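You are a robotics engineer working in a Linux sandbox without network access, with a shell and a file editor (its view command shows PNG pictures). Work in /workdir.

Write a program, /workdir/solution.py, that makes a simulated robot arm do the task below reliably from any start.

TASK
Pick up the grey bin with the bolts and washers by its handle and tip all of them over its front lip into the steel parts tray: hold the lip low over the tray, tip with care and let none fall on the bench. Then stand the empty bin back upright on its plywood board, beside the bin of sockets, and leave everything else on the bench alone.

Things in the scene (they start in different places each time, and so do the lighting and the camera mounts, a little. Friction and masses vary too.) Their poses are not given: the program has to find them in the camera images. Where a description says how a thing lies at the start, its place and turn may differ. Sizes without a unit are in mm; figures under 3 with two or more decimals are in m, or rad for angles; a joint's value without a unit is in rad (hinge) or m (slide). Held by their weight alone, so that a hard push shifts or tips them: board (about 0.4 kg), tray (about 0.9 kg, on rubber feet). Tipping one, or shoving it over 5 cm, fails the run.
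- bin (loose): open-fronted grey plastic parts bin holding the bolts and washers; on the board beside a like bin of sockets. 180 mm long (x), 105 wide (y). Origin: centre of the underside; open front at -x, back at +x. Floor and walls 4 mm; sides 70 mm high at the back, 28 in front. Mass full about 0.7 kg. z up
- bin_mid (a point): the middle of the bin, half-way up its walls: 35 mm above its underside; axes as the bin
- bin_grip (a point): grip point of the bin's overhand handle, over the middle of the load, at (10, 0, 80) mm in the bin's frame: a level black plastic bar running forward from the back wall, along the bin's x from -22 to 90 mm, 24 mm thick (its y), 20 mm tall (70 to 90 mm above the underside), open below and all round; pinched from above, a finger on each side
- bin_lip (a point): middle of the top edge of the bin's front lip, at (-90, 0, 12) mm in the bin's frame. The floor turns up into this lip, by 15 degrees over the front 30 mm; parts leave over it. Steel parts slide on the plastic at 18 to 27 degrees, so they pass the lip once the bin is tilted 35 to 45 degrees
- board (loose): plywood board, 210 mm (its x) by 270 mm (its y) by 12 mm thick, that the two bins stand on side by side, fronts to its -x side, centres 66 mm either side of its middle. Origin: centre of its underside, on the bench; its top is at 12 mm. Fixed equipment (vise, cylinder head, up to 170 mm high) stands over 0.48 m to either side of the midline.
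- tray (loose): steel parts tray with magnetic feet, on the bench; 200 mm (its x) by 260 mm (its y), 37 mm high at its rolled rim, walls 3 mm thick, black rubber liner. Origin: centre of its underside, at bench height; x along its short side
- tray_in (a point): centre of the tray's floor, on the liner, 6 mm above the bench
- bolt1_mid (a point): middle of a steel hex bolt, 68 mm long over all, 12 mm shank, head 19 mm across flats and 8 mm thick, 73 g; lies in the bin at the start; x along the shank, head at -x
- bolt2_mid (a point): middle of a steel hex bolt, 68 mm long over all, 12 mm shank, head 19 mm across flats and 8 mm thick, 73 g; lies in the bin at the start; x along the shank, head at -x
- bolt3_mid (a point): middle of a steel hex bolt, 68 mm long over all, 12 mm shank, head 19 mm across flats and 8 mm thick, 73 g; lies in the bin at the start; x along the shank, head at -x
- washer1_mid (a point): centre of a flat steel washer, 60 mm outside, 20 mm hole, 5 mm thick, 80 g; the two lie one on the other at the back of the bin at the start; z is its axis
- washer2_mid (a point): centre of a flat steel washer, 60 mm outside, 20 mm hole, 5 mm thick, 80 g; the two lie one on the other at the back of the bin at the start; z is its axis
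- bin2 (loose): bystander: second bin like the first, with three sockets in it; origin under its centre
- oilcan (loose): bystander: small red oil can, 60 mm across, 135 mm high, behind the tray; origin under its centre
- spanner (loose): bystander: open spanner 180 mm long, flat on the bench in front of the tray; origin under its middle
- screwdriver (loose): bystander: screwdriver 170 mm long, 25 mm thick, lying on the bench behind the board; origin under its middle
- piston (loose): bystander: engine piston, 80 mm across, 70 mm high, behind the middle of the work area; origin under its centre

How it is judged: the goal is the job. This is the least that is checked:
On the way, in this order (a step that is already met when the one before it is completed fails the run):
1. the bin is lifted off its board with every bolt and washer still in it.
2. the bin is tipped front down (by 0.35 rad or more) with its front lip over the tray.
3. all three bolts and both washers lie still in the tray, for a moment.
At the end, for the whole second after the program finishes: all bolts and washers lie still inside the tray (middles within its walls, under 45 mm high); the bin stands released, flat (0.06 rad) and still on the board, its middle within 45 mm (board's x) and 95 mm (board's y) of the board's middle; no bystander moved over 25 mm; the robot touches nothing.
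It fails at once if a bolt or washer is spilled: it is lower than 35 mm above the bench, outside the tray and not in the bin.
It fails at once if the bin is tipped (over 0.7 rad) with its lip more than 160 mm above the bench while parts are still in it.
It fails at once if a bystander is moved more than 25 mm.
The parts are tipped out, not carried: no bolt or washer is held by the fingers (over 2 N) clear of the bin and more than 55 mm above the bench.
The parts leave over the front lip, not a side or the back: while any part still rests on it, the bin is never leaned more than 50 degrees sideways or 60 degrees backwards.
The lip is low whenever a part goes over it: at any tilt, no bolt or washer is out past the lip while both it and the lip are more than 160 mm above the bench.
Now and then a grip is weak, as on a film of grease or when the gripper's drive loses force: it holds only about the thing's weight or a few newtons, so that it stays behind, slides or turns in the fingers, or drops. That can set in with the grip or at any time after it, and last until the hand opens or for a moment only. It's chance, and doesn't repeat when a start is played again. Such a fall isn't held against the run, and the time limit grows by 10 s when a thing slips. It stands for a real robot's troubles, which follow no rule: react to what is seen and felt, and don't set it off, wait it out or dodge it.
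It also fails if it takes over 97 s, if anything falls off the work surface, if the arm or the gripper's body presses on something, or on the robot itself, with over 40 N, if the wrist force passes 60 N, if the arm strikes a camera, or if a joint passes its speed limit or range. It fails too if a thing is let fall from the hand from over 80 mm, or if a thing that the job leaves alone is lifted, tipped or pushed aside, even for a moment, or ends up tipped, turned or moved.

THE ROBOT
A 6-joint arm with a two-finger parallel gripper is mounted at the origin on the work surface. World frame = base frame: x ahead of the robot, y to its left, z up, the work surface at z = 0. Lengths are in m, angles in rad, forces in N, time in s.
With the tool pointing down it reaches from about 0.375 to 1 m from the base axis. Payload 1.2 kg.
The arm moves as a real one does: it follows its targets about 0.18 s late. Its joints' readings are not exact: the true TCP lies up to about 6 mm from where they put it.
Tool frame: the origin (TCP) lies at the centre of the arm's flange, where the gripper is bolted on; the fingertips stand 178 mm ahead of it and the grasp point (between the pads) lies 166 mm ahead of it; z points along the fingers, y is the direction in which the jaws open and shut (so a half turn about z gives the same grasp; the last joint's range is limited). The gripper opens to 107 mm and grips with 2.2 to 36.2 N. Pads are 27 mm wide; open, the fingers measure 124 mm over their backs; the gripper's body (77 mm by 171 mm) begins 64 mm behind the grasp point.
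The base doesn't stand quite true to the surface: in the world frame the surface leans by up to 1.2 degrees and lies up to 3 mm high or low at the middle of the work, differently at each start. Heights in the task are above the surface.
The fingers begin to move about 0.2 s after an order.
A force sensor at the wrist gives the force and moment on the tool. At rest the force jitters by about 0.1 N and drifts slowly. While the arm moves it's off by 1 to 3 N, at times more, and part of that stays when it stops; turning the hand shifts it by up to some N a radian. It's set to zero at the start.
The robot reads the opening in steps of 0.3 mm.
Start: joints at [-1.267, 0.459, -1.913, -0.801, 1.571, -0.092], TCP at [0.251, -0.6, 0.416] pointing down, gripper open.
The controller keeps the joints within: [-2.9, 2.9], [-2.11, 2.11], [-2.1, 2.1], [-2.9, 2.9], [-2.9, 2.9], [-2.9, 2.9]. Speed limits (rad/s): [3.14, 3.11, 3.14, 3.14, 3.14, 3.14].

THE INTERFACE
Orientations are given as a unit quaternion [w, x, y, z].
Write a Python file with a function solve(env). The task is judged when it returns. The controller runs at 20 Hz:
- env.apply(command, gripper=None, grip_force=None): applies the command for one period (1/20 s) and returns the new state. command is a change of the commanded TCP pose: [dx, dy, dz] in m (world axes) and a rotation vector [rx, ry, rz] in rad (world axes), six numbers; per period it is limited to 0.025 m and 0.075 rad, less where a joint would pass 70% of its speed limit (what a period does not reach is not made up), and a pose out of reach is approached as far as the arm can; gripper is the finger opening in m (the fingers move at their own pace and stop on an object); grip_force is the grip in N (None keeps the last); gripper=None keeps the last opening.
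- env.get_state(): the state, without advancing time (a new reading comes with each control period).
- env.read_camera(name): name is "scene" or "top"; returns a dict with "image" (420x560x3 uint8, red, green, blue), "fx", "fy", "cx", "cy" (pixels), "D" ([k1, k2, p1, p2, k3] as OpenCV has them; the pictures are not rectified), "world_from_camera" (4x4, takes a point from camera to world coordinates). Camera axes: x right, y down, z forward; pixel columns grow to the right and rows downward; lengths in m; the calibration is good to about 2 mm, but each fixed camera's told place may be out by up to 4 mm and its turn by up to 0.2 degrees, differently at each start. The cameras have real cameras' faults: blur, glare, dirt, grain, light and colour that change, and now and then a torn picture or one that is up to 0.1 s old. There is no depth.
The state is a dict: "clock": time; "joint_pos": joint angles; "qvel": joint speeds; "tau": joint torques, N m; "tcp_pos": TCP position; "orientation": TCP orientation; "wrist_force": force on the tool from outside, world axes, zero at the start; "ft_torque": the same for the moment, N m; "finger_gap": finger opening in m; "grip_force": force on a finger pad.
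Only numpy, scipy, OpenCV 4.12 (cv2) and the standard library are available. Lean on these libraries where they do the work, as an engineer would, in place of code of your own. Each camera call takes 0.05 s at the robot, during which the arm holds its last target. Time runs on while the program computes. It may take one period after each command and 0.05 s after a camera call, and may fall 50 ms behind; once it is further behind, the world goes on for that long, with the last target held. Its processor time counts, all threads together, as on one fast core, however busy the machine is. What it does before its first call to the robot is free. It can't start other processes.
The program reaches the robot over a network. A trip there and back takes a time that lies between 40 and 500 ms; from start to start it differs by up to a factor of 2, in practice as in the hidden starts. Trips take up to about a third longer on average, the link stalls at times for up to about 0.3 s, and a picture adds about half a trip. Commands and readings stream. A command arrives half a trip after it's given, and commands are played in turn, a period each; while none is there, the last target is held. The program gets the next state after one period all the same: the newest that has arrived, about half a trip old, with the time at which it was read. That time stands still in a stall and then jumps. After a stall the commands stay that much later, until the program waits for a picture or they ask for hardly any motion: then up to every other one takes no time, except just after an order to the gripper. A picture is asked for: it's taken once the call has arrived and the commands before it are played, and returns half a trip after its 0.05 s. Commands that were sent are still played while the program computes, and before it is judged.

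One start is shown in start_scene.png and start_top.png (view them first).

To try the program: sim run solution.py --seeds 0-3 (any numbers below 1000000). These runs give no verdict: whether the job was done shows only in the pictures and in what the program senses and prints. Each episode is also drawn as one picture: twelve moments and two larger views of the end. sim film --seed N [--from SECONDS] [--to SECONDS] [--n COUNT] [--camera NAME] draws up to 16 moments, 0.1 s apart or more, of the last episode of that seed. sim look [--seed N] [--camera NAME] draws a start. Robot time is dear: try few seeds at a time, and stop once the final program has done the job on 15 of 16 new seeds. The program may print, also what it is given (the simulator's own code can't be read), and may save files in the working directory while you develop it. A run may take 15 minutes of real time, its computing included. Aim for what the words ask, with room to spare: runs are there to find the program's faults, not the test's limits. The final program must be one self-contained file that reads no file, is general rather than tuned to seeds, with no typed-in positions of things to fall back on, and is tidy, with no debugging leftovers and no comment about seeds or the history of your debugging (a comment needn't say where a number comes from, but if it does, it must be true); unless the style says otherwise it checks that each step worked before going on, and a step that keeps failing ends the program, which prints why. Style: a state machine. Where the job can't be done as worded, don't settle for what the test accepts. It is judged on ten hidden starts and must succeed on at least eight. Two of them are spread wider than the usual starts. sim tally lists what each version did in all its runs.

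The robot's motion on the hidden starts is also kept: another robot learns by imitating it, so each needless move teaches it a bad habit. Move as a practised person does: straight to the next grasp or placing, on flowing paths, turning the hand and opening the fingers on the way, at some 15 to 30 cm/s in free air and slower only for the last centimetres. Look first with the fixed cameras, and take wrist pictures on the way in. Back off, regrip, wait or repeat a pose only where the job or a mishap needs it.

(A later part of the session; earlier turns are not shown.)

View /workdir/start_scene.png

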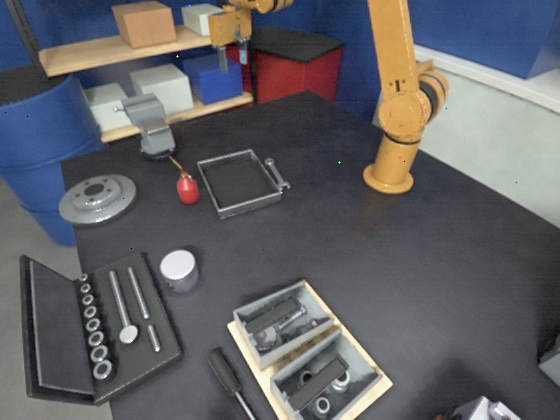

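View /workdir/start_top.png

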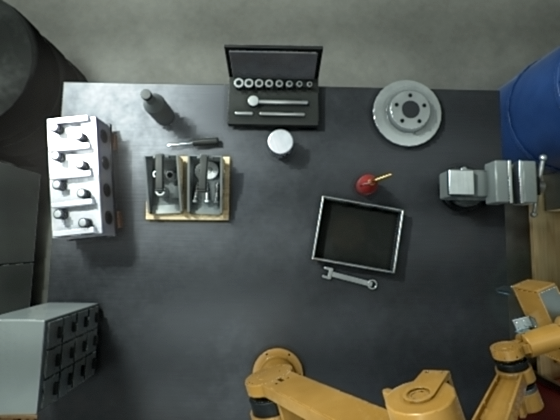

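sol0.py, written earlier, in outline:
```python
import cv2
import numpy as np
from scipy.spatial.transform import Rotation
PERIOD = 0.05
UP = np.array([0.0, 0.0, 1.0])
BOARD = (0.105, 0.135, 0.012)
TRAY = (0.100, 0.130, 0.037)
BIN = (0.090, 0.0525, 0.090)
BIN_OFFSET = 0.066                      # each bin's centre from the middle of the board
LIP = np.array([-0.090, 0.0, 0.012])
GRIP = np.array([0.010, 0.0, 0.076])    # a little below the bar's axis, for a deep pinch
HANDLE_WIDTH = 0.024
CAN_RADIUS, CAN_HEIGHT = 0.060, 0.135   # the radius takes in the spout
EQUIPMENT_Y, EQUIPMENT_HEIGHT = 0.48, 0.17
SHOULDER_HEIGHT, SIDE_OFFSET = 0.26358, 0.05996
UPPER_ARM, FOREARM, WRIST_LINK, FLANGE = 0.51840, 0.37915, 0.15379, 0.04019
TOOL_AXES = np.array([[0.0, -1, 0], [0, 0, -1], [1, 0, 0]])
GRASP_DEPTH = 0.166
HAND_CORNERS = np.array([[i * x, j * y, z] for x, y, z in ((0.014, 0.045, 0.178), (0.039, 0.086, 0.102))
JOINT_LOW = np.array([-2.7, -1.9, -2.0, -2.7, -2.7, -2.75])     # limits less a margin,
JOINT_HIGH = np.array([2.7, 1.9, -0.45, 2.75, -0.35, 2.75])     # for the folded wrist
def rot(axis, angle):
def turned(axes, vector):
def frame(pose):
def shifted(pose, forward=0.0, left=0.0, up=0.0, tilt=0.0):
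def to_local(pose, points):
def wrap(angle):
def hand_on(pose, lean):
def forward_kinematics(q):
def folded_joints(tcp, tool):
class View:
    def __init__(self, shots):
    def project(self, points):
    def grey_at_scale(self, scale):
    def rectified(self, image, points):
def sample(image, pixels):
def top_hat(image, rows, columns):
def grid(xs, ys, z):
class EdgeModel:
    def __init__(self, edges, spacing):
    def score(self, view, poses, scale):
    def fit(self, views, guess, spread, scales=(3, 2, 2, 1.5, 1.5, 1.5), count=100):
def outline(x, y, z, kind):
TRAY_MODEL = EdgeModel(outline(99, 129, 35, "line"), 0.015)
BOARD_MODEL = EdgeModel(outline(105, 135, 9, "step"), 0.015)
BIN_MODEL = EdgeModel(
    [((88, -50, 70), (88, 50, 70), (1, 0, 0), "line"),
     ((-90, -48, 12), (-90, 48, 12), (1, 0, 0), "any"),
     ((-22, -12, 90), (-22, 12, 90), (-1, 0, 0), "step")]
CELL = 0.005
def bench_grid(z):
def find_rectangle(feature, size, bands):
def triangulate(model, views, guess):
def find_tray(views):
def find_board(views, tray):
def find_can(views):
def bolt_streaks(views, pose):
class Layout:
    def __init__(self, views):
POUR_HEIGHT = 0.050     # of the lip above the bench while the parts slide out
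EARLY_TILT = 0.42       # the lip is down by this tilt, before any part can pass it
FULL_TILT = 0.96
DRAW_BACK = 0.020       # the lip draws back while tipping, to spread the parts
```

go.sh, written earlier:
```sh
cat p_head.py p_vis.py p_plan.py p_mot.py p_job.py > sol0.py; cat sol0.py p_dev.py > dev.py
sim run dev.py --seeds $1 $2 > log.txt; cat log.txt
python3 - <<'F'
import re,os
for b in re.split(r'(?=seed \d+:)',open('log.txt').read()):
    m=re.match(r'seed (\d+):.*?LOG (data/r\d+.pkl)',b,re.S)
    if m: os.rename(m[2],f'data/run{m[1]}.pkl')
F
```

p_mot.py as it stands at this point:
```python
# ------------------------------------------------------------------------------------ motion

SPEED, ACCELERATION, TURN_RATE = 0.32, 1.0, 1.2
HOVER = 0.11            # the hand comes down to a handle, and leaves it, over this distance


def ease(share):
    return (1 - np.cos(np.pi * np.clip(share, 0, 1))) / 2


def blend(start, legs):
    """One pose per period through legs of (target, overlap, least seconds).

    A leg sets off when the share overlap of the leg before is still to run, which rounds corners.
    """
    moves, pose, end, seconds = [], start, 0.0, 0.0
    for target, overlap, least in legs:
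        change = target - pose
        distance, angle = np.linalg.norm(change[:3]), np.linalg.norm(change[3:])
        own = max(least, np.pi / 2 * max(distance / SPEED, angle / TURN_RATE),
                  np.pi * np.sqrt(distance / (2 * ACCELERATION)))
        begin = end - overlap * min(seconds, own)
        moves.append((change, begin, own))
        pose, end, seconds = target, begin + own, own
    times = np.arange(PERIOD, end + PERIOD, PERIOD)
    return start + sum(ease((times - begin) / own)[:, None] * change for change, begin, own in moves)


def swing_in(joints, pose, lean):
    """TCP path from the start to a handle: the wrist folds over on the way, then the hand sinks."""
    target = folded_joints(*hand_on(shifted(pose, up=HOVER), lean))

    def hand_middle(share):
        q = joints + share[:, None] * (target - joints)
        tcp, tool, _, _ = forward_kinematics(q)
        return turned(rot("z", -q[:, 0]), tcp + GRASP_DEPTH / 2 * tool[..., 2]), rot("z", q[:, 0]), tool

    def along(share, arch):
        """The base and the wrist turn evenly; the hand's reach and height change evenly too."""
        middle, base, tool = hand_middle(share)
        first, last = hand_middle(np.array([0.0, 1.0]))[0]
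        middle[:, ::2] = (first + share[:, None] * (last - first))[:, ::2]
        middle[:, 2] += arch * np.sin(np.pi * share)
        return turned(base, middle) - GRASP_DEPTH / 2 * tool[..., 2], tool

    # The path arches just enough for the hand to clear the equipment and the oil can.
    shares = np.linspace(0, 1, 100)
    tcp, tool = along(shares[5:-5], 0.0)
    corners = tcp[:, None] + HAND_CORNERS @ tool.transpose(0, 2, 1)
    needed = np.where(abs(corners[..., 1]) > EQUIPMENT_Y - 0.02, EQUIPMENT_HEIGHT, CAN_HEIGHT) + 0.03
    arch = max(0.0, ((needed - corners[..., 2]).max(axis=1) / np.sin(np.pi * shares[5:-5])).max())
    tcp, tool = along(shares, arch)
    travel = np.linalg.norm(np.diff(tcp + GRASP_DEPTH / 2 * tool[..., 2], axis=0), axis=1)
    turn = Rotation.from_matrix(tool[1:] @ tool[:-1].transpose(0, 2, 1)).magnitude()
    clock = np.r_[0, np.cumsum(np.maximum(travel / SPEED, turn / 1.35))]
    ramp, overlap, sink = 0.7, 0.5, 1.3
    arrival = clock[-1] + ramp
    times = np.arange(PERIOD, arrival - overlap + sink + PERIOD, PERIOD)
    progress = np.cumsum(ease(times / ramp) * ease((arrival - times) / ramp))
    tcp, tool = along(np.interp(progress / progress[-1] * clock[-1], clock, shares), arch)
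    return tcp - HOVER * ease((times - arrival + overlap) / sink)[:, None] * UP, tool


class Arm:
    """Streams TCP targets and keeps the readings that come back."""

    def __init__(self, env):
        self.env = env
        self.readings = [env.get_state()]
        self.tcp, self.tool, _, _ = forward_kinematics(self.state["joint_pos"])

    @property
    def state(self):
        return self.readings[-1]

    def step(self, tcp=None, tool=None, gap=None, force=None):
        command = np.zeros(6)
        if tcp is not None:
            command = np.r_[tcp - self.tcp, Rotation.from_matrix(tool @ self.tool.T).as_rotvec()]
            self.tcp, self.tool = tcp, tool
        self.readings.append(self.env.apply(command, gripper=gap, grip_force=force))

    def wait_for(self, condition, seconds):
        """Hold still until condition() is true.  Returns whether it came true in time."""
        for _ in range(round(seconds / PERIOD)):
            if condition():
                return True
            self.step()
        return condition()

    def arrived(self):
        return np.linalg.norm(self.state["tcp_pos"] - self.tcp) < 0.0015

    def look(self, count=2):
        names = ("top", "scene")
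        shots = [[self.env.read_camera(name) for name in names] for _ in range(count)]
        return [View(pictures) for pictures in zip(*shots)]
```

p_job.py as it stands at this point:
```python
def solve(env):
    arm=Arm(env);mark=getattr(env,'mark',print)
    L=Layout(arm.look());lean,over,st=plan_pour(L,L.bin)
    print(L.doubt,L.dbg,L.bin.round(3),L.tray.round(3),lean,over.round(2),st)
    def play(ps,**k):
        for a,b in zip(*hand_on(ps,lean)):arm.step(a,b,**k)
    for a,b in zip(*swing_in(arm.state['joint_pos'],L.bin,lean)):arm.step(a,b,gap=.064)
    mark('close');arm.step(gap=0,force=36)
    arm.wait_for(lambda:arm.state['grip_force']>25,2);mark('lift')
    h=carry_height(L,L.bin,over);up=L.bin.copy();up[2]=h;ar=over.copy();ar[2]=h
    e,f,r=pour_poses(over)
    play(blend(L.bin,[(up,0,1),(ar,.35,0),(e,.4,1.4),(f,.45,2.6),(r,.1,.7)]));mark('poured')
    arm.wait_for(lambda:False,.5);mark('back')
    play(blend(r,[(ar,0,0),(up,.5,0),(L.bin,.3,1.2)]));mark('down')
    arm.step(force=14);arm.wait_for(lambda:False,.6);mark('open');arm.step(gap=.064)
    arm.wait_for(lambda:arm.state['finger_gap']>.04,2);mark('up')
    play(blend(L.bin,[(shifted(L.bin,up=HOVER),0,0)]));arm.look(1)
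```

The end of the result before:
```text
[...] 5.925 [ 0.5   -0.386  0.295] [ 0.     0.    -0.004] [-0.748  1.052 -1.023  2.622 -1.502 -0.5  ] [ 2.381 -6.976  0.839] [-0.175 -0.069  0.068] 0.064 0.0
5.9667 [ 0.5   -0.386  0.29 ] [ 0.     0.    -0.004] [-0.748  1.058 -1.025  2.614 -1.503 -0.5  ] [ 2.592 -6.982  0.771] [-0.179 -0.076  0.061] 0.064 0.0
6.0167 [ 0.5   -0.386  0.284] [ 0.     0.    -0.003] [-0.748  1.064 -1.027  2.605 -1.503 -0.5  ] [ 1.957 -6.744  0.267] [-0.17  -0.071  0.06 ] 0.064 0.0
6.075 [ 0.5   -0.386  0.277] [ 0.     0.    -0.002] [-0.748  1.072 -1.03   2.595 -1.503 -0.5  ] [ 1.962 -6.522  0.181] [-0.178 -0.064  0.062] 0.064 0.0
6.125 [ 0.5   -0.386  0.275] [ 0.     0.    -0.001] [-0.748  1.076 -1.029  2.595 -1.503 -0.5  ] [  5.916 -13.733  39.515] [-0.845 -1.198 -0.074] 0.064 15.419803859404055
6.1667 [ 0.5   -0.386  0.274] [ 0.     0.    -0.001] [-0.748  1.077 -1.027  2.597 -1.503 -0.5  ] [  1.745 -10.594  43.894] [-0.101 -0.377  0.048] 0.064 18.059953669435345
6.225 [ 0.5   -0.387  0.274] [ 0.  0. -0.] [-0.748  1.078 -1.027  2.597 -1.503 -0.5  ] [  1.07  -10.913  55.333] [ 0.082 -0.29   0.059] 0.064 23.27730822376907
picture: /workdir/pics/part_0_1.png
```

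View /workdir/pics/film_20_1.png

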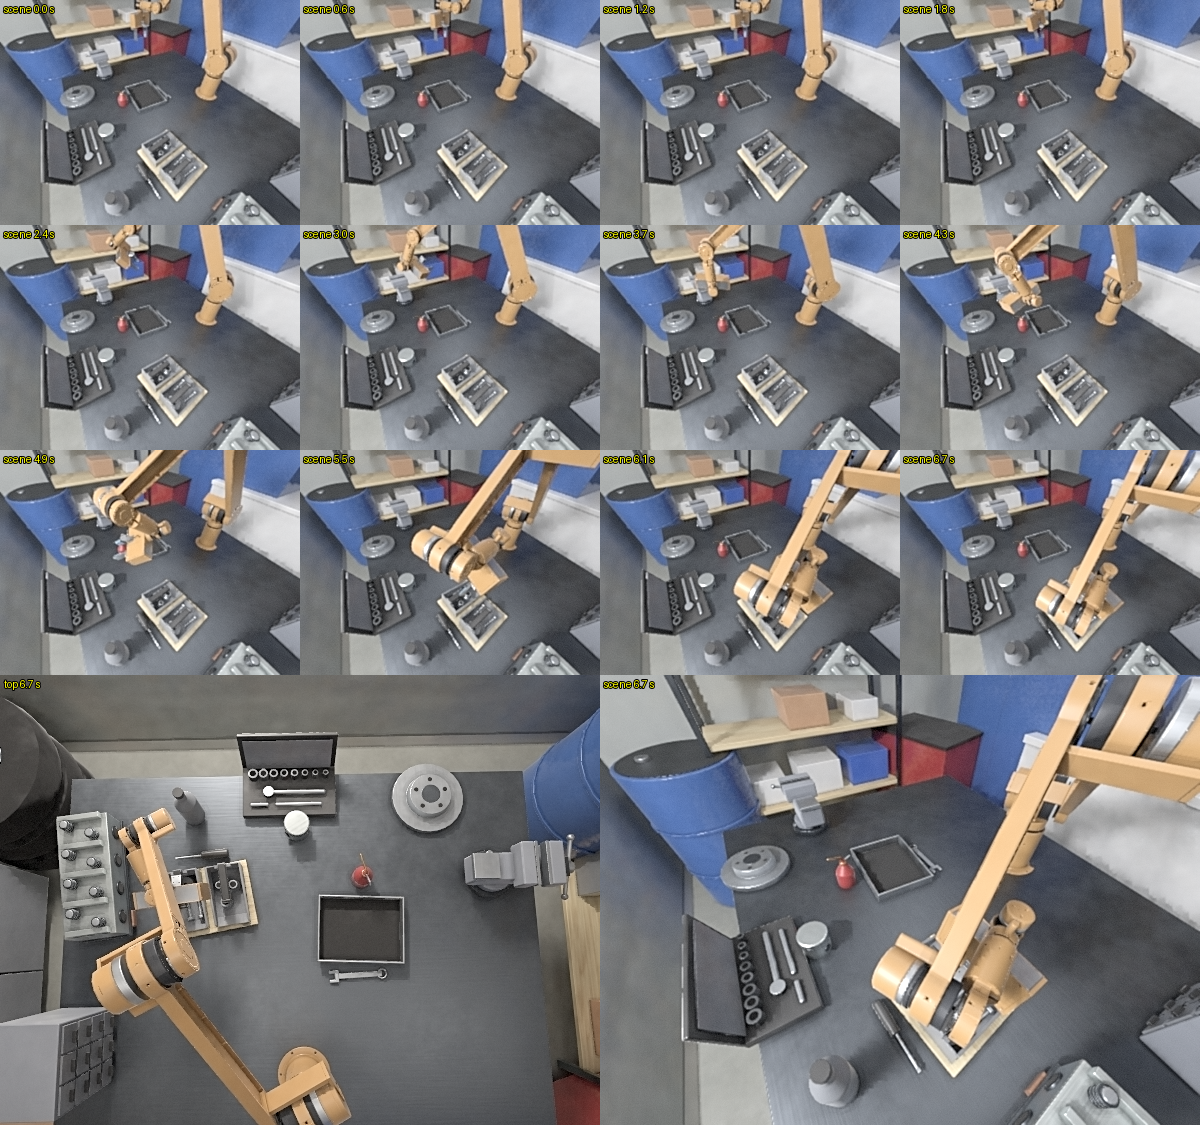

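```bash
cd /workdir; cat > t8.py <<'E'
import pickle,numpy as np,sys
from sol0 import *
np.set_printoptions(precision=3,suppress=True,linewidth=170)
for n in sys.argv[1:]:
  log,pics,marks=pickle.load(open(f'data/run{n}.pkl','rb'))
  p,O,_,_=forward_kinematics(np.array([-1.2674,0.4585,-1.9133,-0.80,1.5708,-0.0924]))
  for i,l in enumerate(log):
    p=p+l['cmd'][:3];O=Rotation.from_rotvec(l['cmd'][3:]).as_matrix()@O
    if 40<i<62:print(i,l['clock'],np.linalg.norm(l['cmd'][:3]).round(4),np.linalg.norm(l['cmd'][3:]).round(3),folded_joints(p,O),l['joint_pos'],l['qvel'])
  print(p-l['tcp_pos'],(Rotation.from_matrix(O)*Rotation.from_quat(l['orientation'],scalar_first=True).inv()).as_rotvec())
E
python3 t8.py 0 1
```

```text
41 3.125 0.0059 0.068 [-1.011  1.06  -1.536  3.642 -0.046  2.823] [-1.052  0.605 -1.47   0.777  0.285 -0.287] [ 0.139  0.072  0.065  0.808 -0.828 -0.137]
42 3.175 0.0059 0.068 [-1.004  1.05  -1.578 -2.624 -0.005  2.823] [-1.045  0.608 -1.467  0.817  0.244 -0.294] [ 0.139  0.065  0.055  0.8   -0.828 -0.142]
43 3.2167 0.0059 0.068 [-0.998  0.63  -1.448  1.1   -0.037 -0.333] [-1.039  0.611 -1.464  0.85   0.21  -0.3  ] [ 0.139  0.059  0.045  0.787 -0.827 -0.151]
44 3.275 0.0059 0.067 [-0.991  0.632 -1.445  1.142 -0.078 -0.338] [-1.031  0.614 -1.462  0.895  0.161 -0.31 ] [ 0.138  0.046  0.023  0.74  -0.827 -0.19 ]
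45 3.325 0.0059 0.068 [-0.984  0.634 -1.442  1.184 -0.119 -0.344] [-1.024  0.615 -1.464  0.922  0.122 -0.328] [ 0.132 -0.01  -0.122  0.216 -0.766 -0.584]
46 3.375 0.0059 0.068 [-0.977  0.637 -1.439  1.227 -0.16  -0.351] [-1.018  0.614 -1.473  0.926  0.086 -0.355] [ 0.113 -0.047 -0.173  0.176 -0.631 -0.366]
47 3.425 0.0059 0.067 [-0.97   0.639 -1.435  1.269 -0.202 -0.357] [-1.013  0.613 -1.476  0.95   0.057 -0.362] [ 0.095  0.023  0.066  0.779 -0.559  0.055]
48 3.475 0.0058 0.068 [-0.963  0.642 -1.431  1.312 -0.243 -0.363] [-1.008  0.616 -1.467  0.998  0.029 -0.351] [ 0.093  0.115  0.247  1.091 -0.596  0.287]
49 3.525 0.0058 0.068 [-0.956  0.644 -1.427  1.355 -0.284 -0.369] [-1.003  0.623 -1.454  1.054 -0.003 -0.337] [ 0.104  0.156  0.256  1.114 -0.662  0.258]
50 3.575 0.0058 0.067 [-0.949  0.647 -1.422  1.399 -0.326 -0.375] [-0.998  0.631 -1.443  1.109 -0.037 -0.326] [ 0.116  0.146  0.196  1.061 -0.716  0.162]
51 3.6167 0.0058 0.067 [-0.942  0.65  -1.416  1.443 -0.367 -0.381] [-0.993  0.637 -1.436  1.152 -0.068 -0.321] [ 0.125  0.119  0.154  1.011 -0.75   0.084]
52 3.675 0.0058 0.068 [-0.935  0.654 -1.409  1.487 -0.409 -0.387] [-0.985  0.642 -1.428  1.209 -0.113 -0.318] [ 0.133  0.085  0.123  0.957 -0.783  0.004]
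53 3.7167 0.0057 0.067 [-0.928  0.658 -1.402  1.532 -0.45  -0.394] [-0.98   0.646 -1.423  1.248 -0.146 -0.318] [ 0.136  0.067  0.113  0.929 -0.797 -0.014]
54 3.775 0.0057 0.067 [-0.921  0.662 -1.394  1.577 -0.492 -0.4  ] [-0.972  0.649 -1.416  1.302 -0.193 -0.321] [ 0.139  0.058  0.11   0.908 -0.811 -0.071]
55 3.825 0.0057 0.068 [-0.914  0.667 -1.386  1.623 -0.534 -0.406] [-0.965  0.652 -1.411  1.347 -0.233 -0.325] [ 0.139  0.058  0.113  0.902 -0.816 -0.09 ]
56 3.875 0.0057 0.068 [-0.907  0.672 -1.376  1.669 -0.576 -0.412] [-0.958  0.655 -1.405  1.392 -0.274 -0.33 ] [ 0.14   0.062  0.119  0.898 -0.822 -0.102]
57 3.925 0.0057 0.067 [-0.9    0.678 -1.366  1.715 -0.617 -0.418] [-0.951  0.658 -1.399  1.437 -0.315 -0.335] [ 0.14   0.067  0.129  0.899 -0.826 -0.11 ]
58 3.975 0.0057 0.068 [-0.893  0.684 -1.355  1.762 -0.66  -0.425] [-0.944  0.662 -1.392  1.482 -0.357 -0.341] [ 0.141  0.075  0.14   0.906 -0.827 -0.112]
59 4.025 0.0057 0.068 [-0.886  0.691 -1.343  1.809 -0.702 -0.431] [-0.937  0.666 -1.385  1.527 -0.398 -0.347] [ 0.141  0.083  0.154  0.911 -0.829 -0.115]
60 4.0667 0.0057 0.067 [-0.879  0.699 -1.33   1.856 -0.744 -0.437] [-0.931  0.669 -1.378  1.565 -0.433 -0.351] [ 0.141  0.09   0.167  0.917 -0.831 -0.116]
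61 4.125 0.0057 0.068 [-0.872  0.708 -1.317  1.904 -0.786 -0.444] [-0.923  0.675 -1.368  1.619 -0.481 -0.358] [ 0.142  0.102  0.183  0.923 -0.833 -0.119]
[ 0.002  0.009 -0.02 ] [ 0.058 -0.036  0.069]
41 3.1583 0.0145 0.067 [-0.435  1.144 -1.427  3.56  -0.119 -3.029] [-0.565  0.631 -1.525  0.605  0.347  0.077] [ 0.441  0.084  0.066  0.724 -0.769  0.098]
42 3.2083 0.0145 0.068 [-0.413  1.137 -1.462  3.57  -0.081 -3.024] [-0.543  0.635 -1.522  0.641  0.308  0.082] [ 0.439  0.077  0.056  0.719 -0.767  0.097]
43 3.2583 0.0144 0.068 [-0.391  1.13  -1.496  3.579 -0.043 -3.018] [-0.522  0.639 -1.52   0.677  0.27   0.087] [ 0.438  0.07   0.048  0.711 -0.765  0.092]
44 3.3083 0.0144 0.068 [-0.37   1.122 -1.533  3.593 -0.005 -3.007] [-0.5    0.643 -1.518  0.713  0.232  0.091] [ 0.437  0.064  0.04   0.704 -0.764  0.086]
45 3.3583 0.0144 0.067 [-0.348  0.663 -1.502  0.972 -0.033  0.132] [-0.478  0.645 -1.516  0.747  0.194  0.095] [ 0.436  0.056  0.03   0.691 -0.762  0.075]
46 3.4083 0.0144 0.068 [-0.326  0.665 -1.499  1.01  -0.071  0.138] [-0.456  0.648 -1.515  0.781  0.155  0.098] [ 0.436  0.044  0.013  0.649 -0.761  0.039]
47 3.4583 0.0143 0.068 [-0.304  0.666 -1.496  1.048 -0.108  0.143] [-0.434  0.65  -1.515  0.807  0.118  0.095] [ 0.422  0.005 -0.088  0.258 -0.717 -0.285]
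48 3.5083 0.0143 0.067 [-0.283  0.668 -1.494  1.087 -0.146  0.149] [-0.414  0.648 -1.524  0.809  0.085  0.078] [ 0.368 -0.04  -0.197  0.035 -0.595 -0.251]
49 3.5583 0.0143 0.067 [-0.261  0.67  -1.49   1.125 -0.184  0.154] [-0.398  0.647 -1.529  0.825  0.057  0.076] [ 0.301  0.014  0.029  0.632 -0.524  0.186]
50 3.6167 0.0143 0.068 [-0.239  0.671 -1.487  1.164 -0.222  0.16 ] [-0.381  0.651 -1.52   0.877  0.027  0.097] [ 0.289  0.104  0.233  1.029 -0.553  0.443]
51 3.6583 0.0143 0.068 [-0.217  0.673 -1.483  1.204 -0.26   0.165] [-0.368  0.656 -1.51   0.92   0.003  0.115] [ 0.318  0.13   0.233  1.027 -0.606  0.426]
52 3.7083 0.0143 0.067 [-0.196  0.675 -1.479  1.244 -0.298  0.17 ] [-0.351  0.662 -1.5    0.97  -0.029  0.135] [ 0.359  0.116  0.168  0.972 -0.656  0.349]
53 3.7583 0.0143 0.067 [-0.174  0.676 -1.474  1.284 -0.337  0.176] [-0.333  0.667 -1.493  1.017 -0.063  0.151] [ 0.39   0.083  0.114  0.909 -0.694  0.271]
54 3.8083 0.0143 0.068 [-0.152  0.678 -1.468  1.325 -0.375  0.181] [-0.313  0.671 -1.488  1.062 -0.098  0.163] [ 0.411  0.052  0.086  0.861 -0.72   0.211]
55 3.8583 0.0143 0.068 [-0.13   0.681 -1.462  1.366 -0.413  0.187] [-0.292  0.673 -1.484  1.104 -0.135  0.172] [ 0.422  0.033  0.072  0.827 -0.736  0.168]
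56 3.9083 0.0143 0.067 [-0.108  0.683 -1.455  1.408 -0.451  0.192] [-0.27   0.674 -1.481  1.145 -0.172  0.18 ] [ 0.428  0.023  0.069  0.814 -0.745  0.143]
57 3.95 0.0142 0.067 [-0.086  0.686 -1.448  1.45  -0.489  0.197] [-0.253  0.675 -1.478  1.179 -0.203  0.186] [ 0.431  0.02   0.068  0.809 -0.751  0.129]
58 4.0 0.014 0.066 [-0.064  0.689 -1.44   1.492 -0.527  0.203] [-0.231  0.676 -1.474  1.219 -0.24   0.192] [ 0.433  0.022  0.072  0.807 -0.755  0.117]
59 4.0583 0.0139 0.065 [-0.043  0.692 -1.431  1.533 -0.564  0.208] [-0.206  0.677 -1.47   1.266 -0.285  0.199] [ 0.435  0.025  0.083  0.815 -0.757  0.111]
60 4.1083 0.0138 0.064 [-0.022  0.696 -1.422  1.575 -0.601  0.213] [-0.184  0.679 -1.465  1.307 -0.322  0.205] [ 0.436  0.028  0.092  0.821 -0.757  0.107]
61 4.1583 0.0137 0.063 [-0.001  0.699 -1.412  1.617 -0.638  0.218] [-0.162  0.68  -1.461  1.348 -0.36   0.21 ] [ 0.435  0.034  0.104  0.825 -0.754  0.105]
[ 0.     0.021 -0.022] [0.077 0.022 0.057]
```

```bash
cd /workdir; python3 - <<'E'
s=open('p_mot.py').read()
a=s.index('    tcp, tool = along(np.interp');b=s.index('    return tcp - HOVER')
s=s[:a]+'''    share = np.interp(progress / progress[-1] * clock[-1], clock, shares)

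    # The wrist is singular where joint 5 passes zero: put that half-way between two commands.
    count = np.arange(len(share))
    crossing = np.interp(joints[4] / (joints[4] - target[4]), share, count)
    nudge = (crossing % 1 - 0.5) * np.interp(count, [0, crossing - 2, crossing + 2, count[-1]], [0, 1, 1, 0])
    tcp, tool = along(np.interp(count + nudge, count, share), arch)
'''+s[b:]
s=s.replace('''        self.tcp, self.tool, _, _ = forward_kinematics(self.state["joint_pos"])
''','''        # The start target points straight down; the readings miss that by about a milliradian.
        q = self.state["joint_pos"]
        self.start_joints = np.r_[q[:3], np.pi / 2 - q[1] + q[2], np.pi / 2, q[5]]
        self.tcp, self.tool, _, _ = forward_kinematics(self.start_joints)
''')
open('p_mot.py','w').write(s)
s=open('p_job.py').read()
s=s.replace("arm.state['joint_pos'],L","arm.start_joints,L").replace('.064','.074')
open('p_job.py','w').write(s)
E
bash go.sh 0 --film; python3 t8.py 0 | sed -n '1,14p;$p'
```

```text
seed 0: ran (21.27 s, 0.19 s of it while the program computed)
  peaks (forces smoothed over 0.04 s; joint_speed as a share of its limit): {'wrist_N': 8.1, 'joint_speed': 0.41}
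  printed:
    None [0.69 0.75 0.34 5.54] [ 0.492 -0.375  0.012 -0.18   0.   ] [0.558 0.21  0.003 0.114 0.   ] 0.0 [ 0.58  0.08  0.04 -1.33  0.  ] 0.0
    LOG data/r3875917.pkl [('close', 6.2), ('lift', 6.9), ('poured', 13.3), ('back', 13.8), ('down', 17.6), ('open', 18.2), ('up', 18.8)]
seed 0 drawn, picture: /workdir/pics/film_21_0.png
1 run
41 3.1 0.0059 0.067 [-1.014  1.062 -1.529  3.646 -0.062  2.84 ] [-1.054  0.605 -1.469  0.767  0.299 -0.282] [ 0.137  0.076  0.073  0.817 -0.822 -0.123]
42 3.15 0.0059 0.068 [-1.007  1.048 -1.583 -2.603 -0.02   2.866] [-1.047  0.608 -1.466  0.808  0.258 -0.288] [ 0.138  0.07   0.065  0.814 -0.819 -0.122]
43 3.1917 0.0059 0.068 [-1.     0.617 -1.472  1.026 -0.021 -0.376] [-1.042  0.611 -1.463  0.841  0.224 -0.293] [ 0.137  0.066  0.059  0.812 -0.82  -0.124]
44 3.25 0.0059 0.068 [-0.993  0.627 -1.454  1.106 -0.062 -0.351] [-1.034  0.615 -1.46   0.889  0.176 -0.3  ] [ 0.138  0.06   0.054  0.814 -0.82  -0.122]
45 3.3 0.0059 0.068 [-0.986  0.631 -1.448  1.156 -0.103 -0.351] [-1.027  0.618 -1.457  0.929  0.135 -0.306] [ 0.137  0.056  0.051  0.814 -0.821 -0.124]
46 3.35 0.0059 0.068 [-0.979  0.634 -1.444  1.202 -0.145 -0.355] [-1.02   0.62  -1.455  0.97   0.094 -0.312] [ 0.138  0.052  0.048  0.817 -0.823 -0.124]
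47 3.3917 0.0059 0.068 [-0.972  0.637 -1.44   1.246 -0.187 -0.359] [-1.014  0.623 -1.453  1.004  0.06  -0.317] [ 0.138  0.05   0.049  0.821 -0.824 -0.124]
48 3.45 0.0059 0.068 [-0.965  0.639 -1.435  1.291 -0.228 -0.365] [-1.006  0.625 -1.45   1.052  0.012 -0.325] [ 0.138  0.047  0.049  0.827 -0.826 -0.123]
49 3.5 0.0059 0.068 [-0.958  0.642 -1.43   1.335 -0.27  -0.37 ] [-0.999  0.628 -1.447  1.094 -0.029 -0.331] [ 0.139  0.045  0.053  0.833 -0.828 -0.123]
50 3.55 0.0059 0.068 [-0.951  0.645 -1.425  1.379 -0.311 -0.376] [-0.992  0.63  -1.445  1.135 -0.071 -0.337] [ 0.139  0.046  0.057  0.839 -0.83  -0.124]
51 3.5917 0.0058 0.068 [-0.944  0.648 -1.42   1.424 -0.353 -0.382] [-0.986  0.632 -1.442  1.17  -0.105 -0.342] [ 0.139  0.046  0.06   0.842 -0.83  -0.126]
52 3.65 0.0058 0.068 [-0.937  0.652 -1.413  1.469 -0.395 -0.387] [-0.978  0.634 -1.439  1.22  -0.153 -0.349] [ 0.14   0.047  0.07   0.852 -0.831 -0.125]
53 3.6917 0.0058 0.068 [-0.93   0.656 -1.406  1.514 -0.437 -0.393] [-0.972  0.636 -1.435  1.255 -0.188 -0.354] [ 0.139  0.049  0.076  0.857 -0.832 -0.125]
54 3.75 0.0058 0.068 [-0.923  0.66  -1.398  1.56  -0.479 -0.4  ] [-0.964  0.639 -1.431  1.306 -0.237 -0.362] [ 0.14   0.052  0.087  0.866 -0.832 -0.126]
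[-0.     0.     0.038] [0.001 0.    0.   ]
```

View /workdir/pics/film_21_0.png

```bash
cd /workdir; python3 -c "import matplotlib" ; cat > t9.py <<'E'
import pickle,numpy as np,sys
from sol0 import *
np.set_printoptions(precision=2,suppress=True,linewidth=170)
log,pics,marks=pickle.load(open(f'data/run{sys.argv[1]}.pkl','rb'));m=dict(marks)
st=int(sys.argv[2]);a,b=(float(x) for x in sys.argv[3:5])
for i,l in enumerate(log):
    if a<l['clock']<b and (i%st==0 or i in m):
        O=Rotation.from_quat(l['orientation'],scalar_first=True).as_matrix();z=O[:,2]
        t=l['ft_torque']-.665*np.cross(z,-UP)
        print('%5.2f z%.3f tilt%5.2f'%(l['clock'],l['tcp_pos'][2],np.arcsin(-O[2,0])),l['wrist_force'],'Tpitch %.3f Troll %.3f'%(t@O[:,1],t@np.cross(O[:,1],UP)),'gap %.4f f %.1f'%(l['finger_gap'],l['grip_force']),m.get(i,''))
E
python3 t9.py 0 3 5.5 22;  sim film --seed 0 --from 10 --to 14 --n 12
```

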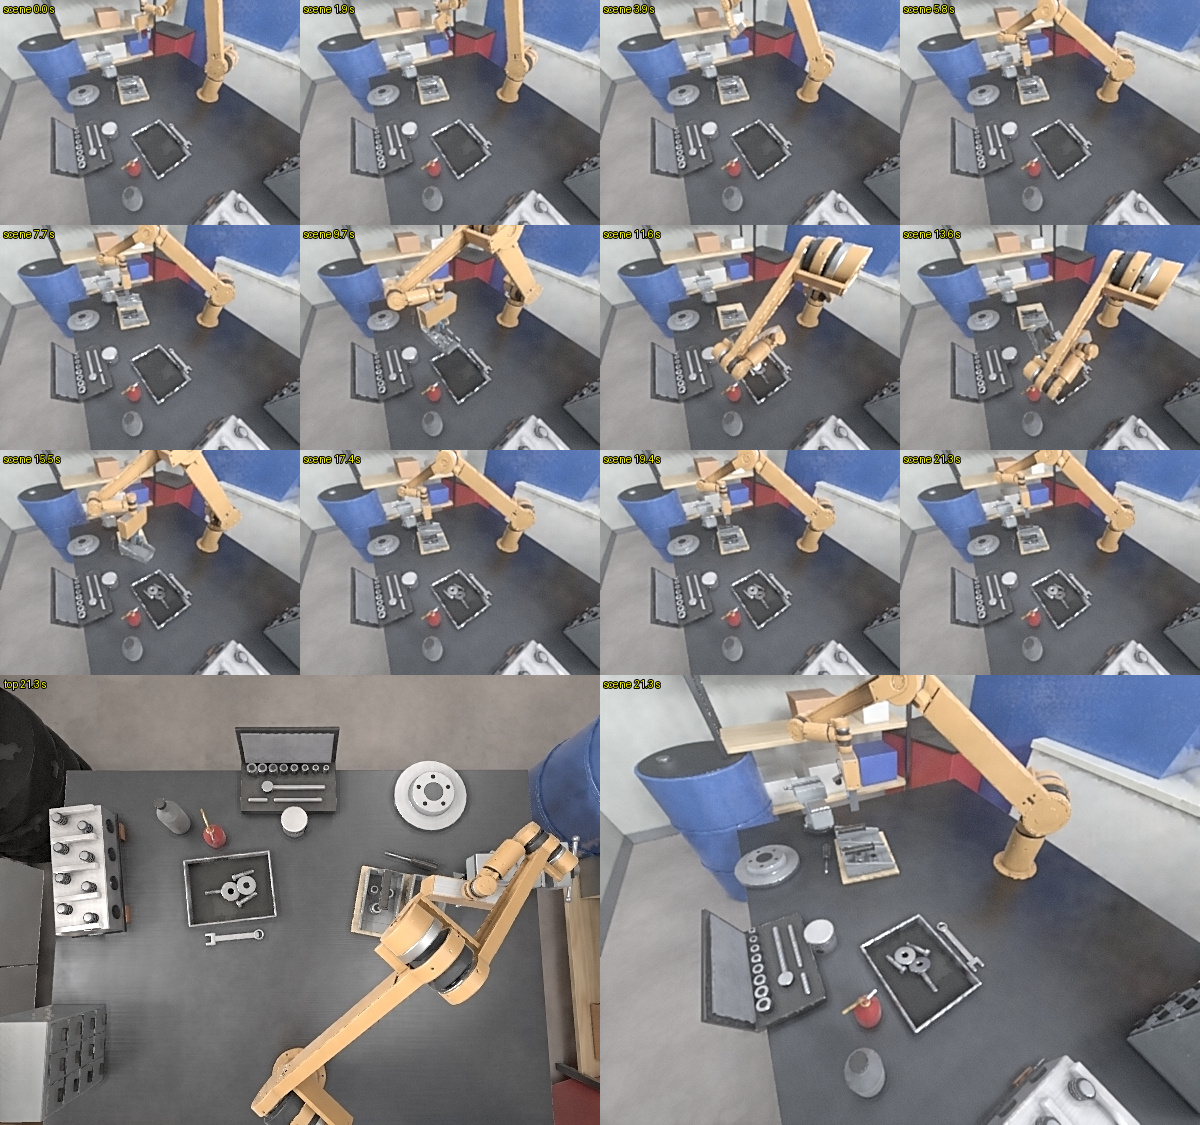

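```text
 5.55 z0.340 tilt 0.00 [ 2.28 -6.47  0.93] Tpitch -0.112 Troll -0.192 gap 0.0741 f 0.0 
 5.70 z0.322 tilt 0.00 [ 2.2  -6.91  0.49] Tpitch -0.105 Troll -0.196 gap 0.0741 f 0.0 
 5.85 z0.303 tilt 0.00 [ 2.36 -6.92 -0.06] Tpitch -0.099 Troll -0.201 gap 0.0741 f 0.0 
 6.00 z0.284 tilt-0.00 [ 2.71 -6.35  0.37] Tpitch -0.098 Troll -0.193 gap 0.0741 f 0.0 
 6.14 z0.269 tilt-0.00 [ 1.89 -6.62 -0.01] Tpitch -0.100 Troll -0.207 gap 0.0741 f 0.0 
 6.25 z0.261 tilt-0.00 [ 1.87 -6.88 -0.08] Tpitch -0.094 Troll -0.198 gap 0.0741 f 0.0 close
 6.29 z0.259 tilt-0.00 [ 1.87 -7.05  0.  ] Tpitch -0.102 Troll -0.208 gap 0.0741 f 0.0 
 6.45 z0.255 tilt-0.00 [ 2.17 -6.63 -0.03] Tpitch -0.085 Troll -0.203 gap 0.0741 f 0.0 
 6.59 z0.255 tilt 0.00 [ 2.16 -6.66  0.07] Tpitch -0.086 Troll -0.200 gap 0.0654 f 0.0 
 6.75 z0.254 tilt 0.00 [ 2.24 -6.63  0.23] Tpitch -0.095 Troll -0.201 gap 0.0341 f 0.0 
 6.90 z0.254 tilt 0.00 [ 2.48 -7.39  1.93] Tpitch -0.295 Troll 0.012 gap 0.0240 f 35.8 lift
 7.05 z0.254 tilt 0.00 [ 2.92 -7.03  1.73] Tpitch -0.342 Troll 0.086 gap 0.0240 f 35.8 
 7.20 z0.255 tilt-0.00 [ 2.36 -6.74 -7.86] Tpitch -0.142 Troll -0.251 gap 0.0240 f 35.7 
 7.34 z0.264 tilt-0.00 [ 2.55 -6.75 -8.01] Tpitch -0.021 Troll -0.175 gap 0.0240 f 35.7 
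 7.49 z0.286 tilt-0.00 [ 2.11 -6.38 -6.86] Tpitch -0.079 Troll -0.184 gap 0.0240 f 35.7 
 7.65 z0.313 tilt 0.00 [ 1.71 -6.92 -7.2 ] Tpitch -0.069 Troll -0.188 gap 0.0240 f 35.7 
 7.79 z0.336 tilt 0.00 [ 2.15 -6.73 -6.54] Tpitch -0.060 Troll -0.243 gap 0.0240 f 35.7 
 7.95 z0.355 tilt 0.00 [ 1.9  -7.29 -6.18] Tpitch -0.095 Troll -0.302 gap 0.0240 f 35.7 
 8.10 z0.364 tilt 0.00 [ 1.71 -7.25 -6.16] Tpitch -0.019 Troll -0.270 gap 0.0240 f 35.7 
 8.25 z0.366 tilt-0.00 [ 1.94 -8.03 -7.04] Tpitch -0.079 Troll -0.277 gap 0.0240 f 35.7 
 8.40 z0.366 tilt-0.00 [ 1.5  -7.98 -6.33] Tpitch -0.096 Troll -0.256 gap 0.0240 f 35.7 
 8.55 z0.367 tilt-0.00 [ 1.46 -8.24 -7.34] Tpitch -0.098 Troll -0.229 gap 0.0240 f 35.7 
 8.70 z0.367 tilt-0.00 [ 0.77 -8.68 -6.76] Tpitch -0.117 Troll -0.219 gap 0.0240 f 35.7 
 8.85 z0.367 tilt 0.00 [-0.37 -7.52 -7.91] Tpitch -0.122 Troll -0.206 gap 0.0240 f 35.7 
 9.00 z0.367 tilt 0.00 [-0.11 -8.62 -6.35] Tpitch -0.126 Troll -0.189 gap 0.0240 f 35.7 
 9.15 z0.367 tilt 0.00 [-0.05 -7.85 -6.85] Tpitch -0.104 Troll -0.184 gap 0.0240 f 35.7 
 9.29 z0.368 tilt 0.00 [-0.51 -7.85 -7.45] Tpitch -0.125 Troll -0.136 gap 0.0240 f 35.7 
 9.45 z0.368 tilt 0.00 [-1.07 -7.52 -6.4 ] Tpitch -0.107 Troll -0.136 gap 0.0240 f 35.7 
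 9.60 z0.367 tilt 0.01 [-0.5  -8.08 -5.92] Tpitch -0.097 Troll -0.127 gap 0.0240 f 35.7 
 9.74 z0.365 tilt 0.03 [-1.57 -7.74 -6.99] Tpitch -0.099 Troll -0.115 gap 0.0240 f 35.7 
 9.90 z0.360 tilt 0.07 [-2.36 -7.04 -6.97] Tpitch 0.007 Troll -0.127 gap 0.0240 f 35.7 
10.04 z0.354 tilt 0.12 [-1.94 -6.88 -6.69] Tpitch 0.090 Troll -0.120 gap 0.0240 f 35.8 
10.19 z0.345 tilt 0.19 [-2.25 -7.12 -6.2 ] Tpitch 0.142 Troll -0.164 gap 0.0240 f 35.7 
10.34 z0.335 tilt 0.26 [-2.13 -8.13 -6.46] Tpitch 0.208 Troll -0.164 gap 0.0240 f 35.8 
10.50 z0.324 tilt 0.33 [-1.98 -7.91 -5.53] Tpitch 0.325 Troll -0.160 gap 0.0240 f 35.8 
10.64 z0.315 tilt 0.39 [-1.77 -8.62 -5.71] Tpitch 0.301 Troll -0.136 gap 0.0240 f 35.8 
10.80 z0.308 tilt 0.45 [-3.96 -8.62 -4.07] Tpitch 0.271 Troll -0.364 gap 0.0240 f 35.9 
10.95 z0.305 tilt 0.49 [-2.18 -7.5  -3.34] Tpitch 0.240 Troll -0.170 gap 0.0240 f 36.0 
11.09 z0.303 tilt 0.53 [-2.29 -7.98 -2.18] Tpitch 0.283 Troll -0.192 gap 0.0240 f 36.0 
11.24 z0.301 tilt 0.57 [-2.22 -7.58 -1.98] Tpitch 0.200 Troll -0.161 gap 0.0240 f 36.0 
11.40 z0.298 tilt 0.62 [-2.13 -7.84 -2.01] Tpitch 0.257 Troll -0.132 gap 0.0240 f 36.0 
11.55 z0.295 tilt 0.67 [-2.19 -7.52 -1.77] Tpitch 0.300 Troll -0.135 gap 0.0240 f 36.0 
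11.70 z0.292 tilt 0.72 [-2.31 -7.74 -1.44] Tpitch 0.339 Troll -0.129 gap 0.0240 f 36.0 
11.85 z0.288 tilt 0.77 [-2.37 -7.7  -1.19] Tpitch 0.356 Troll -0.129 gap 0.0240 f 36.0 
12.00 z0.284 tilt 0.81 [-1.71 -7.97 -0.89] Tpitch 0.307 Troll -0.100 gap 0.0240 f 36.0 
12.15 z0.279 tilt 0.85 [-1.94 -7.04 -0.9 ] Tpitch 0.429 Troll -0.130 gap 0.0240 f 36.0 
12.30 z0.275 tilt 0.89 [-2.48 -6.69 -0.87] Tpitch 0.451 Troll -0.125 gap 0.0240 f 36.0 
12.45 z0.272 tilt 0.92 [-2.69 -6.72 -0.45] Tpitch 0.478 Troll -0.117 gap 0.0240 f 36.0 
12.59 z0.269 tilt 0.94 [-2.37 -6.51 -0.65] Tpitch 0.494 Troll -0.116 gap 0.0240 f 36.0 
12.74 z0.268 tilt 0.95 [-2.35 -6.74 -0.47] Tpitch 0.495 Troll -0.104 gap 0.0240 f 36.0 
12.89 z0.268 tilt 0.96 [-2.35 -6.93 -0.81] Tpitch 0.499 Troll -0.114 gap 0.0240 f 36.0 
13.05 z0.273 tilt 0.96 [-2.32 -6.71 -0.68] Tpitch 0.526 Troll -0.114 gap 0.0240 f 36.0 
13.19 z0.282 tilt 0.96 [-2.32 -6.42 -0.28] Tpitch 0.490 Troll -0.110 gap 0.0240 f 36.0 
13.29 z0.289 tilt 0.96 [-2.29 -6.73 -0.62] Tpitch 0.465 Troll -0.112 gap 0.0240 f 36.0 poured
13.35 z0.292 tilt 0.96 [-2.15 -6.71 -0.08] Tpitch 0.447 Troll -0.109 gap 0.0240 f 36.0 
13.50 z0.296 tilt 0.96 [-2.52 -6.53 -0.3 ] Tpitch 0.460 Troll -0.112 gap 0.0240 f 36.0 
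13.65 z0.296 tilt 0.96 [-2.49 -6.5  -0.5 ] Tpitch 0.492 Troll -0.116 gap 0.0240 f 36.0 
13.80 z0.296 tilt 0.96 [-2.49 -6.59 -0.47] Tpitch 0.498 Troll -0.107 gap 0.0240 f 36.0 back
13.95 z0.297 tilt 0.96 [-2.6  -6.46 -0.49] Tpitch 0.487 Troll -0.111 gap 0.0240 f 36.0 
14.10 z0.298 tilt 0.95 [-2.61 -6.05 -0.38] Tpitch 0.526 Troll -0.112 gap 0.0240 f 36.0 
14.25 z0.308 tilt 0.89 [-2.29 -6.46 -0.92] Tpitch 0.488 Troll -0.115 gap 0.0240 f 36.0 
14.40 z0.325 tilt 0.78 [-2.06 -7.31 -1.04] Tpitch 0.404 Troll -0.124 gap 0.0240 f 36.0 
14.54 z0.344 tilt 0.64 [-2.16 -7.24 -1.11] Tpitch 0.298 Troll -0.130 gap 0.0240 f 36.0 
14.70 z0.361 tilt 0.46 [-1.98 -7.13 -1.92] Tpitch 0.199 Troll -0.129 gap 0.0240 f 36.0 
14.85 z0.369 tilt 0.29 [-2.38 -7.31 -2.64] Tpitch 0.101 Troll -0.118 gap 0.0240 f 36.0 
15.00 z0.370 tilt 0.15 [-2.18 -8.   -3.01] Tpitch -0.011 Troll -0.130 gap 0.0240 f 36.0 
15.15 z0.368 tilt 0.06 [-2.13 -7.11 -3.2 ] Tpitch -0.080 Troll -0.126 gap 0.0240 f 36.0 
15.29 z0.367 tilt 0.02 [-1.42 -7.24 -3.74] Tpitch -0.109 Troll -0.126 gap 0.0240 f 36.0 
15.45 z0.367 tilt 0.00 [-0.37 -7.11 -2.72] Tpitch -0.112 Troll -0.142 gap 0.0240 f 36.0 
15.60 z0.367 tilt 0.00 [ 0.24 -8.26 -3.14] Tpitch -0.111 Troll -0.156 gap 0.0240 f 36.0 
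15.75 z0.367 tilt 0.00 [ 1.   -8.11 -3.5 ] Tpitch -0.120 Troll -0.163 gap 0.0240 f 36.0 
15.90 z0.368 tilt 0.00 [ 0.92 -7.64 -3.59] Tpitch -0.110 Troll -0.183 gap 0.0240 f 36.0 
16.04 z0.368 tilt 0.00 [ 1.45 -8.29 -3.  ] Tpitch -0.112 Troll -0.200 gap 0.0240 f 36.0 
16.19 z0.368 tilt 0.00 [ 1.65 -7.8  -3.68] Tpitch -0.084 Troll -0.208 gap 0.0240 f 36.0 
16.35 z0.368 tilt 0.00 [ 1.73 -8.08 -3.38] Tpitch -0.081 Troll -0.226 gap 0.0240 f 36.0 
16.50 z0.367 tilt 0.00 [ 1.83 -7.31 -3.04] Tpitch -0.074 Troll -0.236 gap 0.0240 f 36.0 
16.64 z0.367 tilt 0.00 [ 2.01 -7.13 -2.9 ] Tpitch -0.055 Troll -0.237 gap 0.0240 f 36.0 
16.79 z0.361 tilt 0.00 [ 2.2  -7.21 -3.18] Tpitch -0.084 Troll -0.252 gap 0.0240 f 36.0 
16.95 z0.347 tilt 0.00 [ 2.21 -7.45 -3.01] Tpitch -0.055 Troll -0.238 gap 0.0240 f 36.0 
17.10 z0.328 tilt 0.00 [ 2.59 -6.64 -2.67] Tpitch -0.053 Troll -0.192 gap 0.0240 f 36.0 
17.25 z0.306 tilt-0.00 [ 2.09 -6.85 -3.03] Tpitch -0.059 Troll -0.191 gap 0.0240 f 36.0 
17.39 z0.287 tilt-0.00 [ 2.24 -6.69 -3.63] Tpitch -0.053 Troll -0.186 gap 0.0240 f 36.0 
17.55 z0.269 tilt-0.00 [ 2.21 -6.25 -4.22] Tpitch -0.057 Troll -0.191 gap 0.0240 f 36.0 
17.60 z0.264 tilt-0.00 [ 2.14 -6.43 -4.24] Tpitch -0.046 Troll -0.191 gap 0.0240 f 36.0 down
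17.70 z0.258 tilt-0.00 [ 1.83 -6.54 -3.69] Tpitch -0.061 Troll -0.183 gap 0.0240 f 14.0 
17.85 z0.256 tilt-0.00 [ 1.09 -6.22  0.87] Tpitch -0.079 Troll 0.037 gap 0.0240 f 14.0 
18.00 z0.255 tilt 0.00 [ 0.8  -6.41  1.37] Tpitch -0.040 Troll -0.015 gap 0.0240 f 14.0 
18.15 z0.255 tilt 0.00 [ 0.51 -7.32  3.72] Tpitch 0.000 Troll -0.105 gap 0.0240 f 14.0 
18.24 z0.255 tilt 0.00 [ 0.67 -7.42  3.97] Tpitch -0.042 Troll -0.097 gap 0.0240 f 14.0 open
18.30 z0.255 tilt 0.00 [ 1.02 -7.94  5.18] Tpitch -0.105 Troll -0.181 gap 0.0240 f 14.0 
18.45 z0.255 tilt 0.00 [ 0.93 -8.27  5.93] Tpitch -0.113 Troll -0.216 gap 0.0240 f 14.0 
18.60 z0.254 tilt 0.00 [ 2.13 -6.62  0.17] Tpitch -0.115 Troll -0.205 gap 0.0299 f 0.0 
18.75 z0.253 tilt 0.00 [ 2.17 -6.68  0.07] Tpitch -0.085 Troll -0.201 gap 0.0588 f 0.0 up
18.90 z0.253 tilt 0.00 [ 2.15 -6.68  0.03] Tpitch -0.094 Troll -0.195 gap 0.0734 f 0.0 
19.04 z0.255 tilt-0.00 [ 2.01 -6.87 -0.54] Tpitch -0.091 Troll -0.204 gap 0.0741 f 0.0 
19.20 z0.272 tilt-0.00 [ 1.73 -6.82 -0.02] Tpitch -0.098 Troll -0.200 gap 0.0741 f 0.0 
19.35 z0.303 tilt-0.00 [ 2.22 -7.14 -0.97] Tpitch -0.097 Troll -0.204 gap 0.0741 f 0.0 
picture: /workdir/pics/part_1_0.png
Traceback (most recent call last):
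  File "<string>", line 1, in <module>
    import matplotlib
ModuleNotFoundError: No module named 'matplotlib'
```

View /workdir/pics/part_1_0.png

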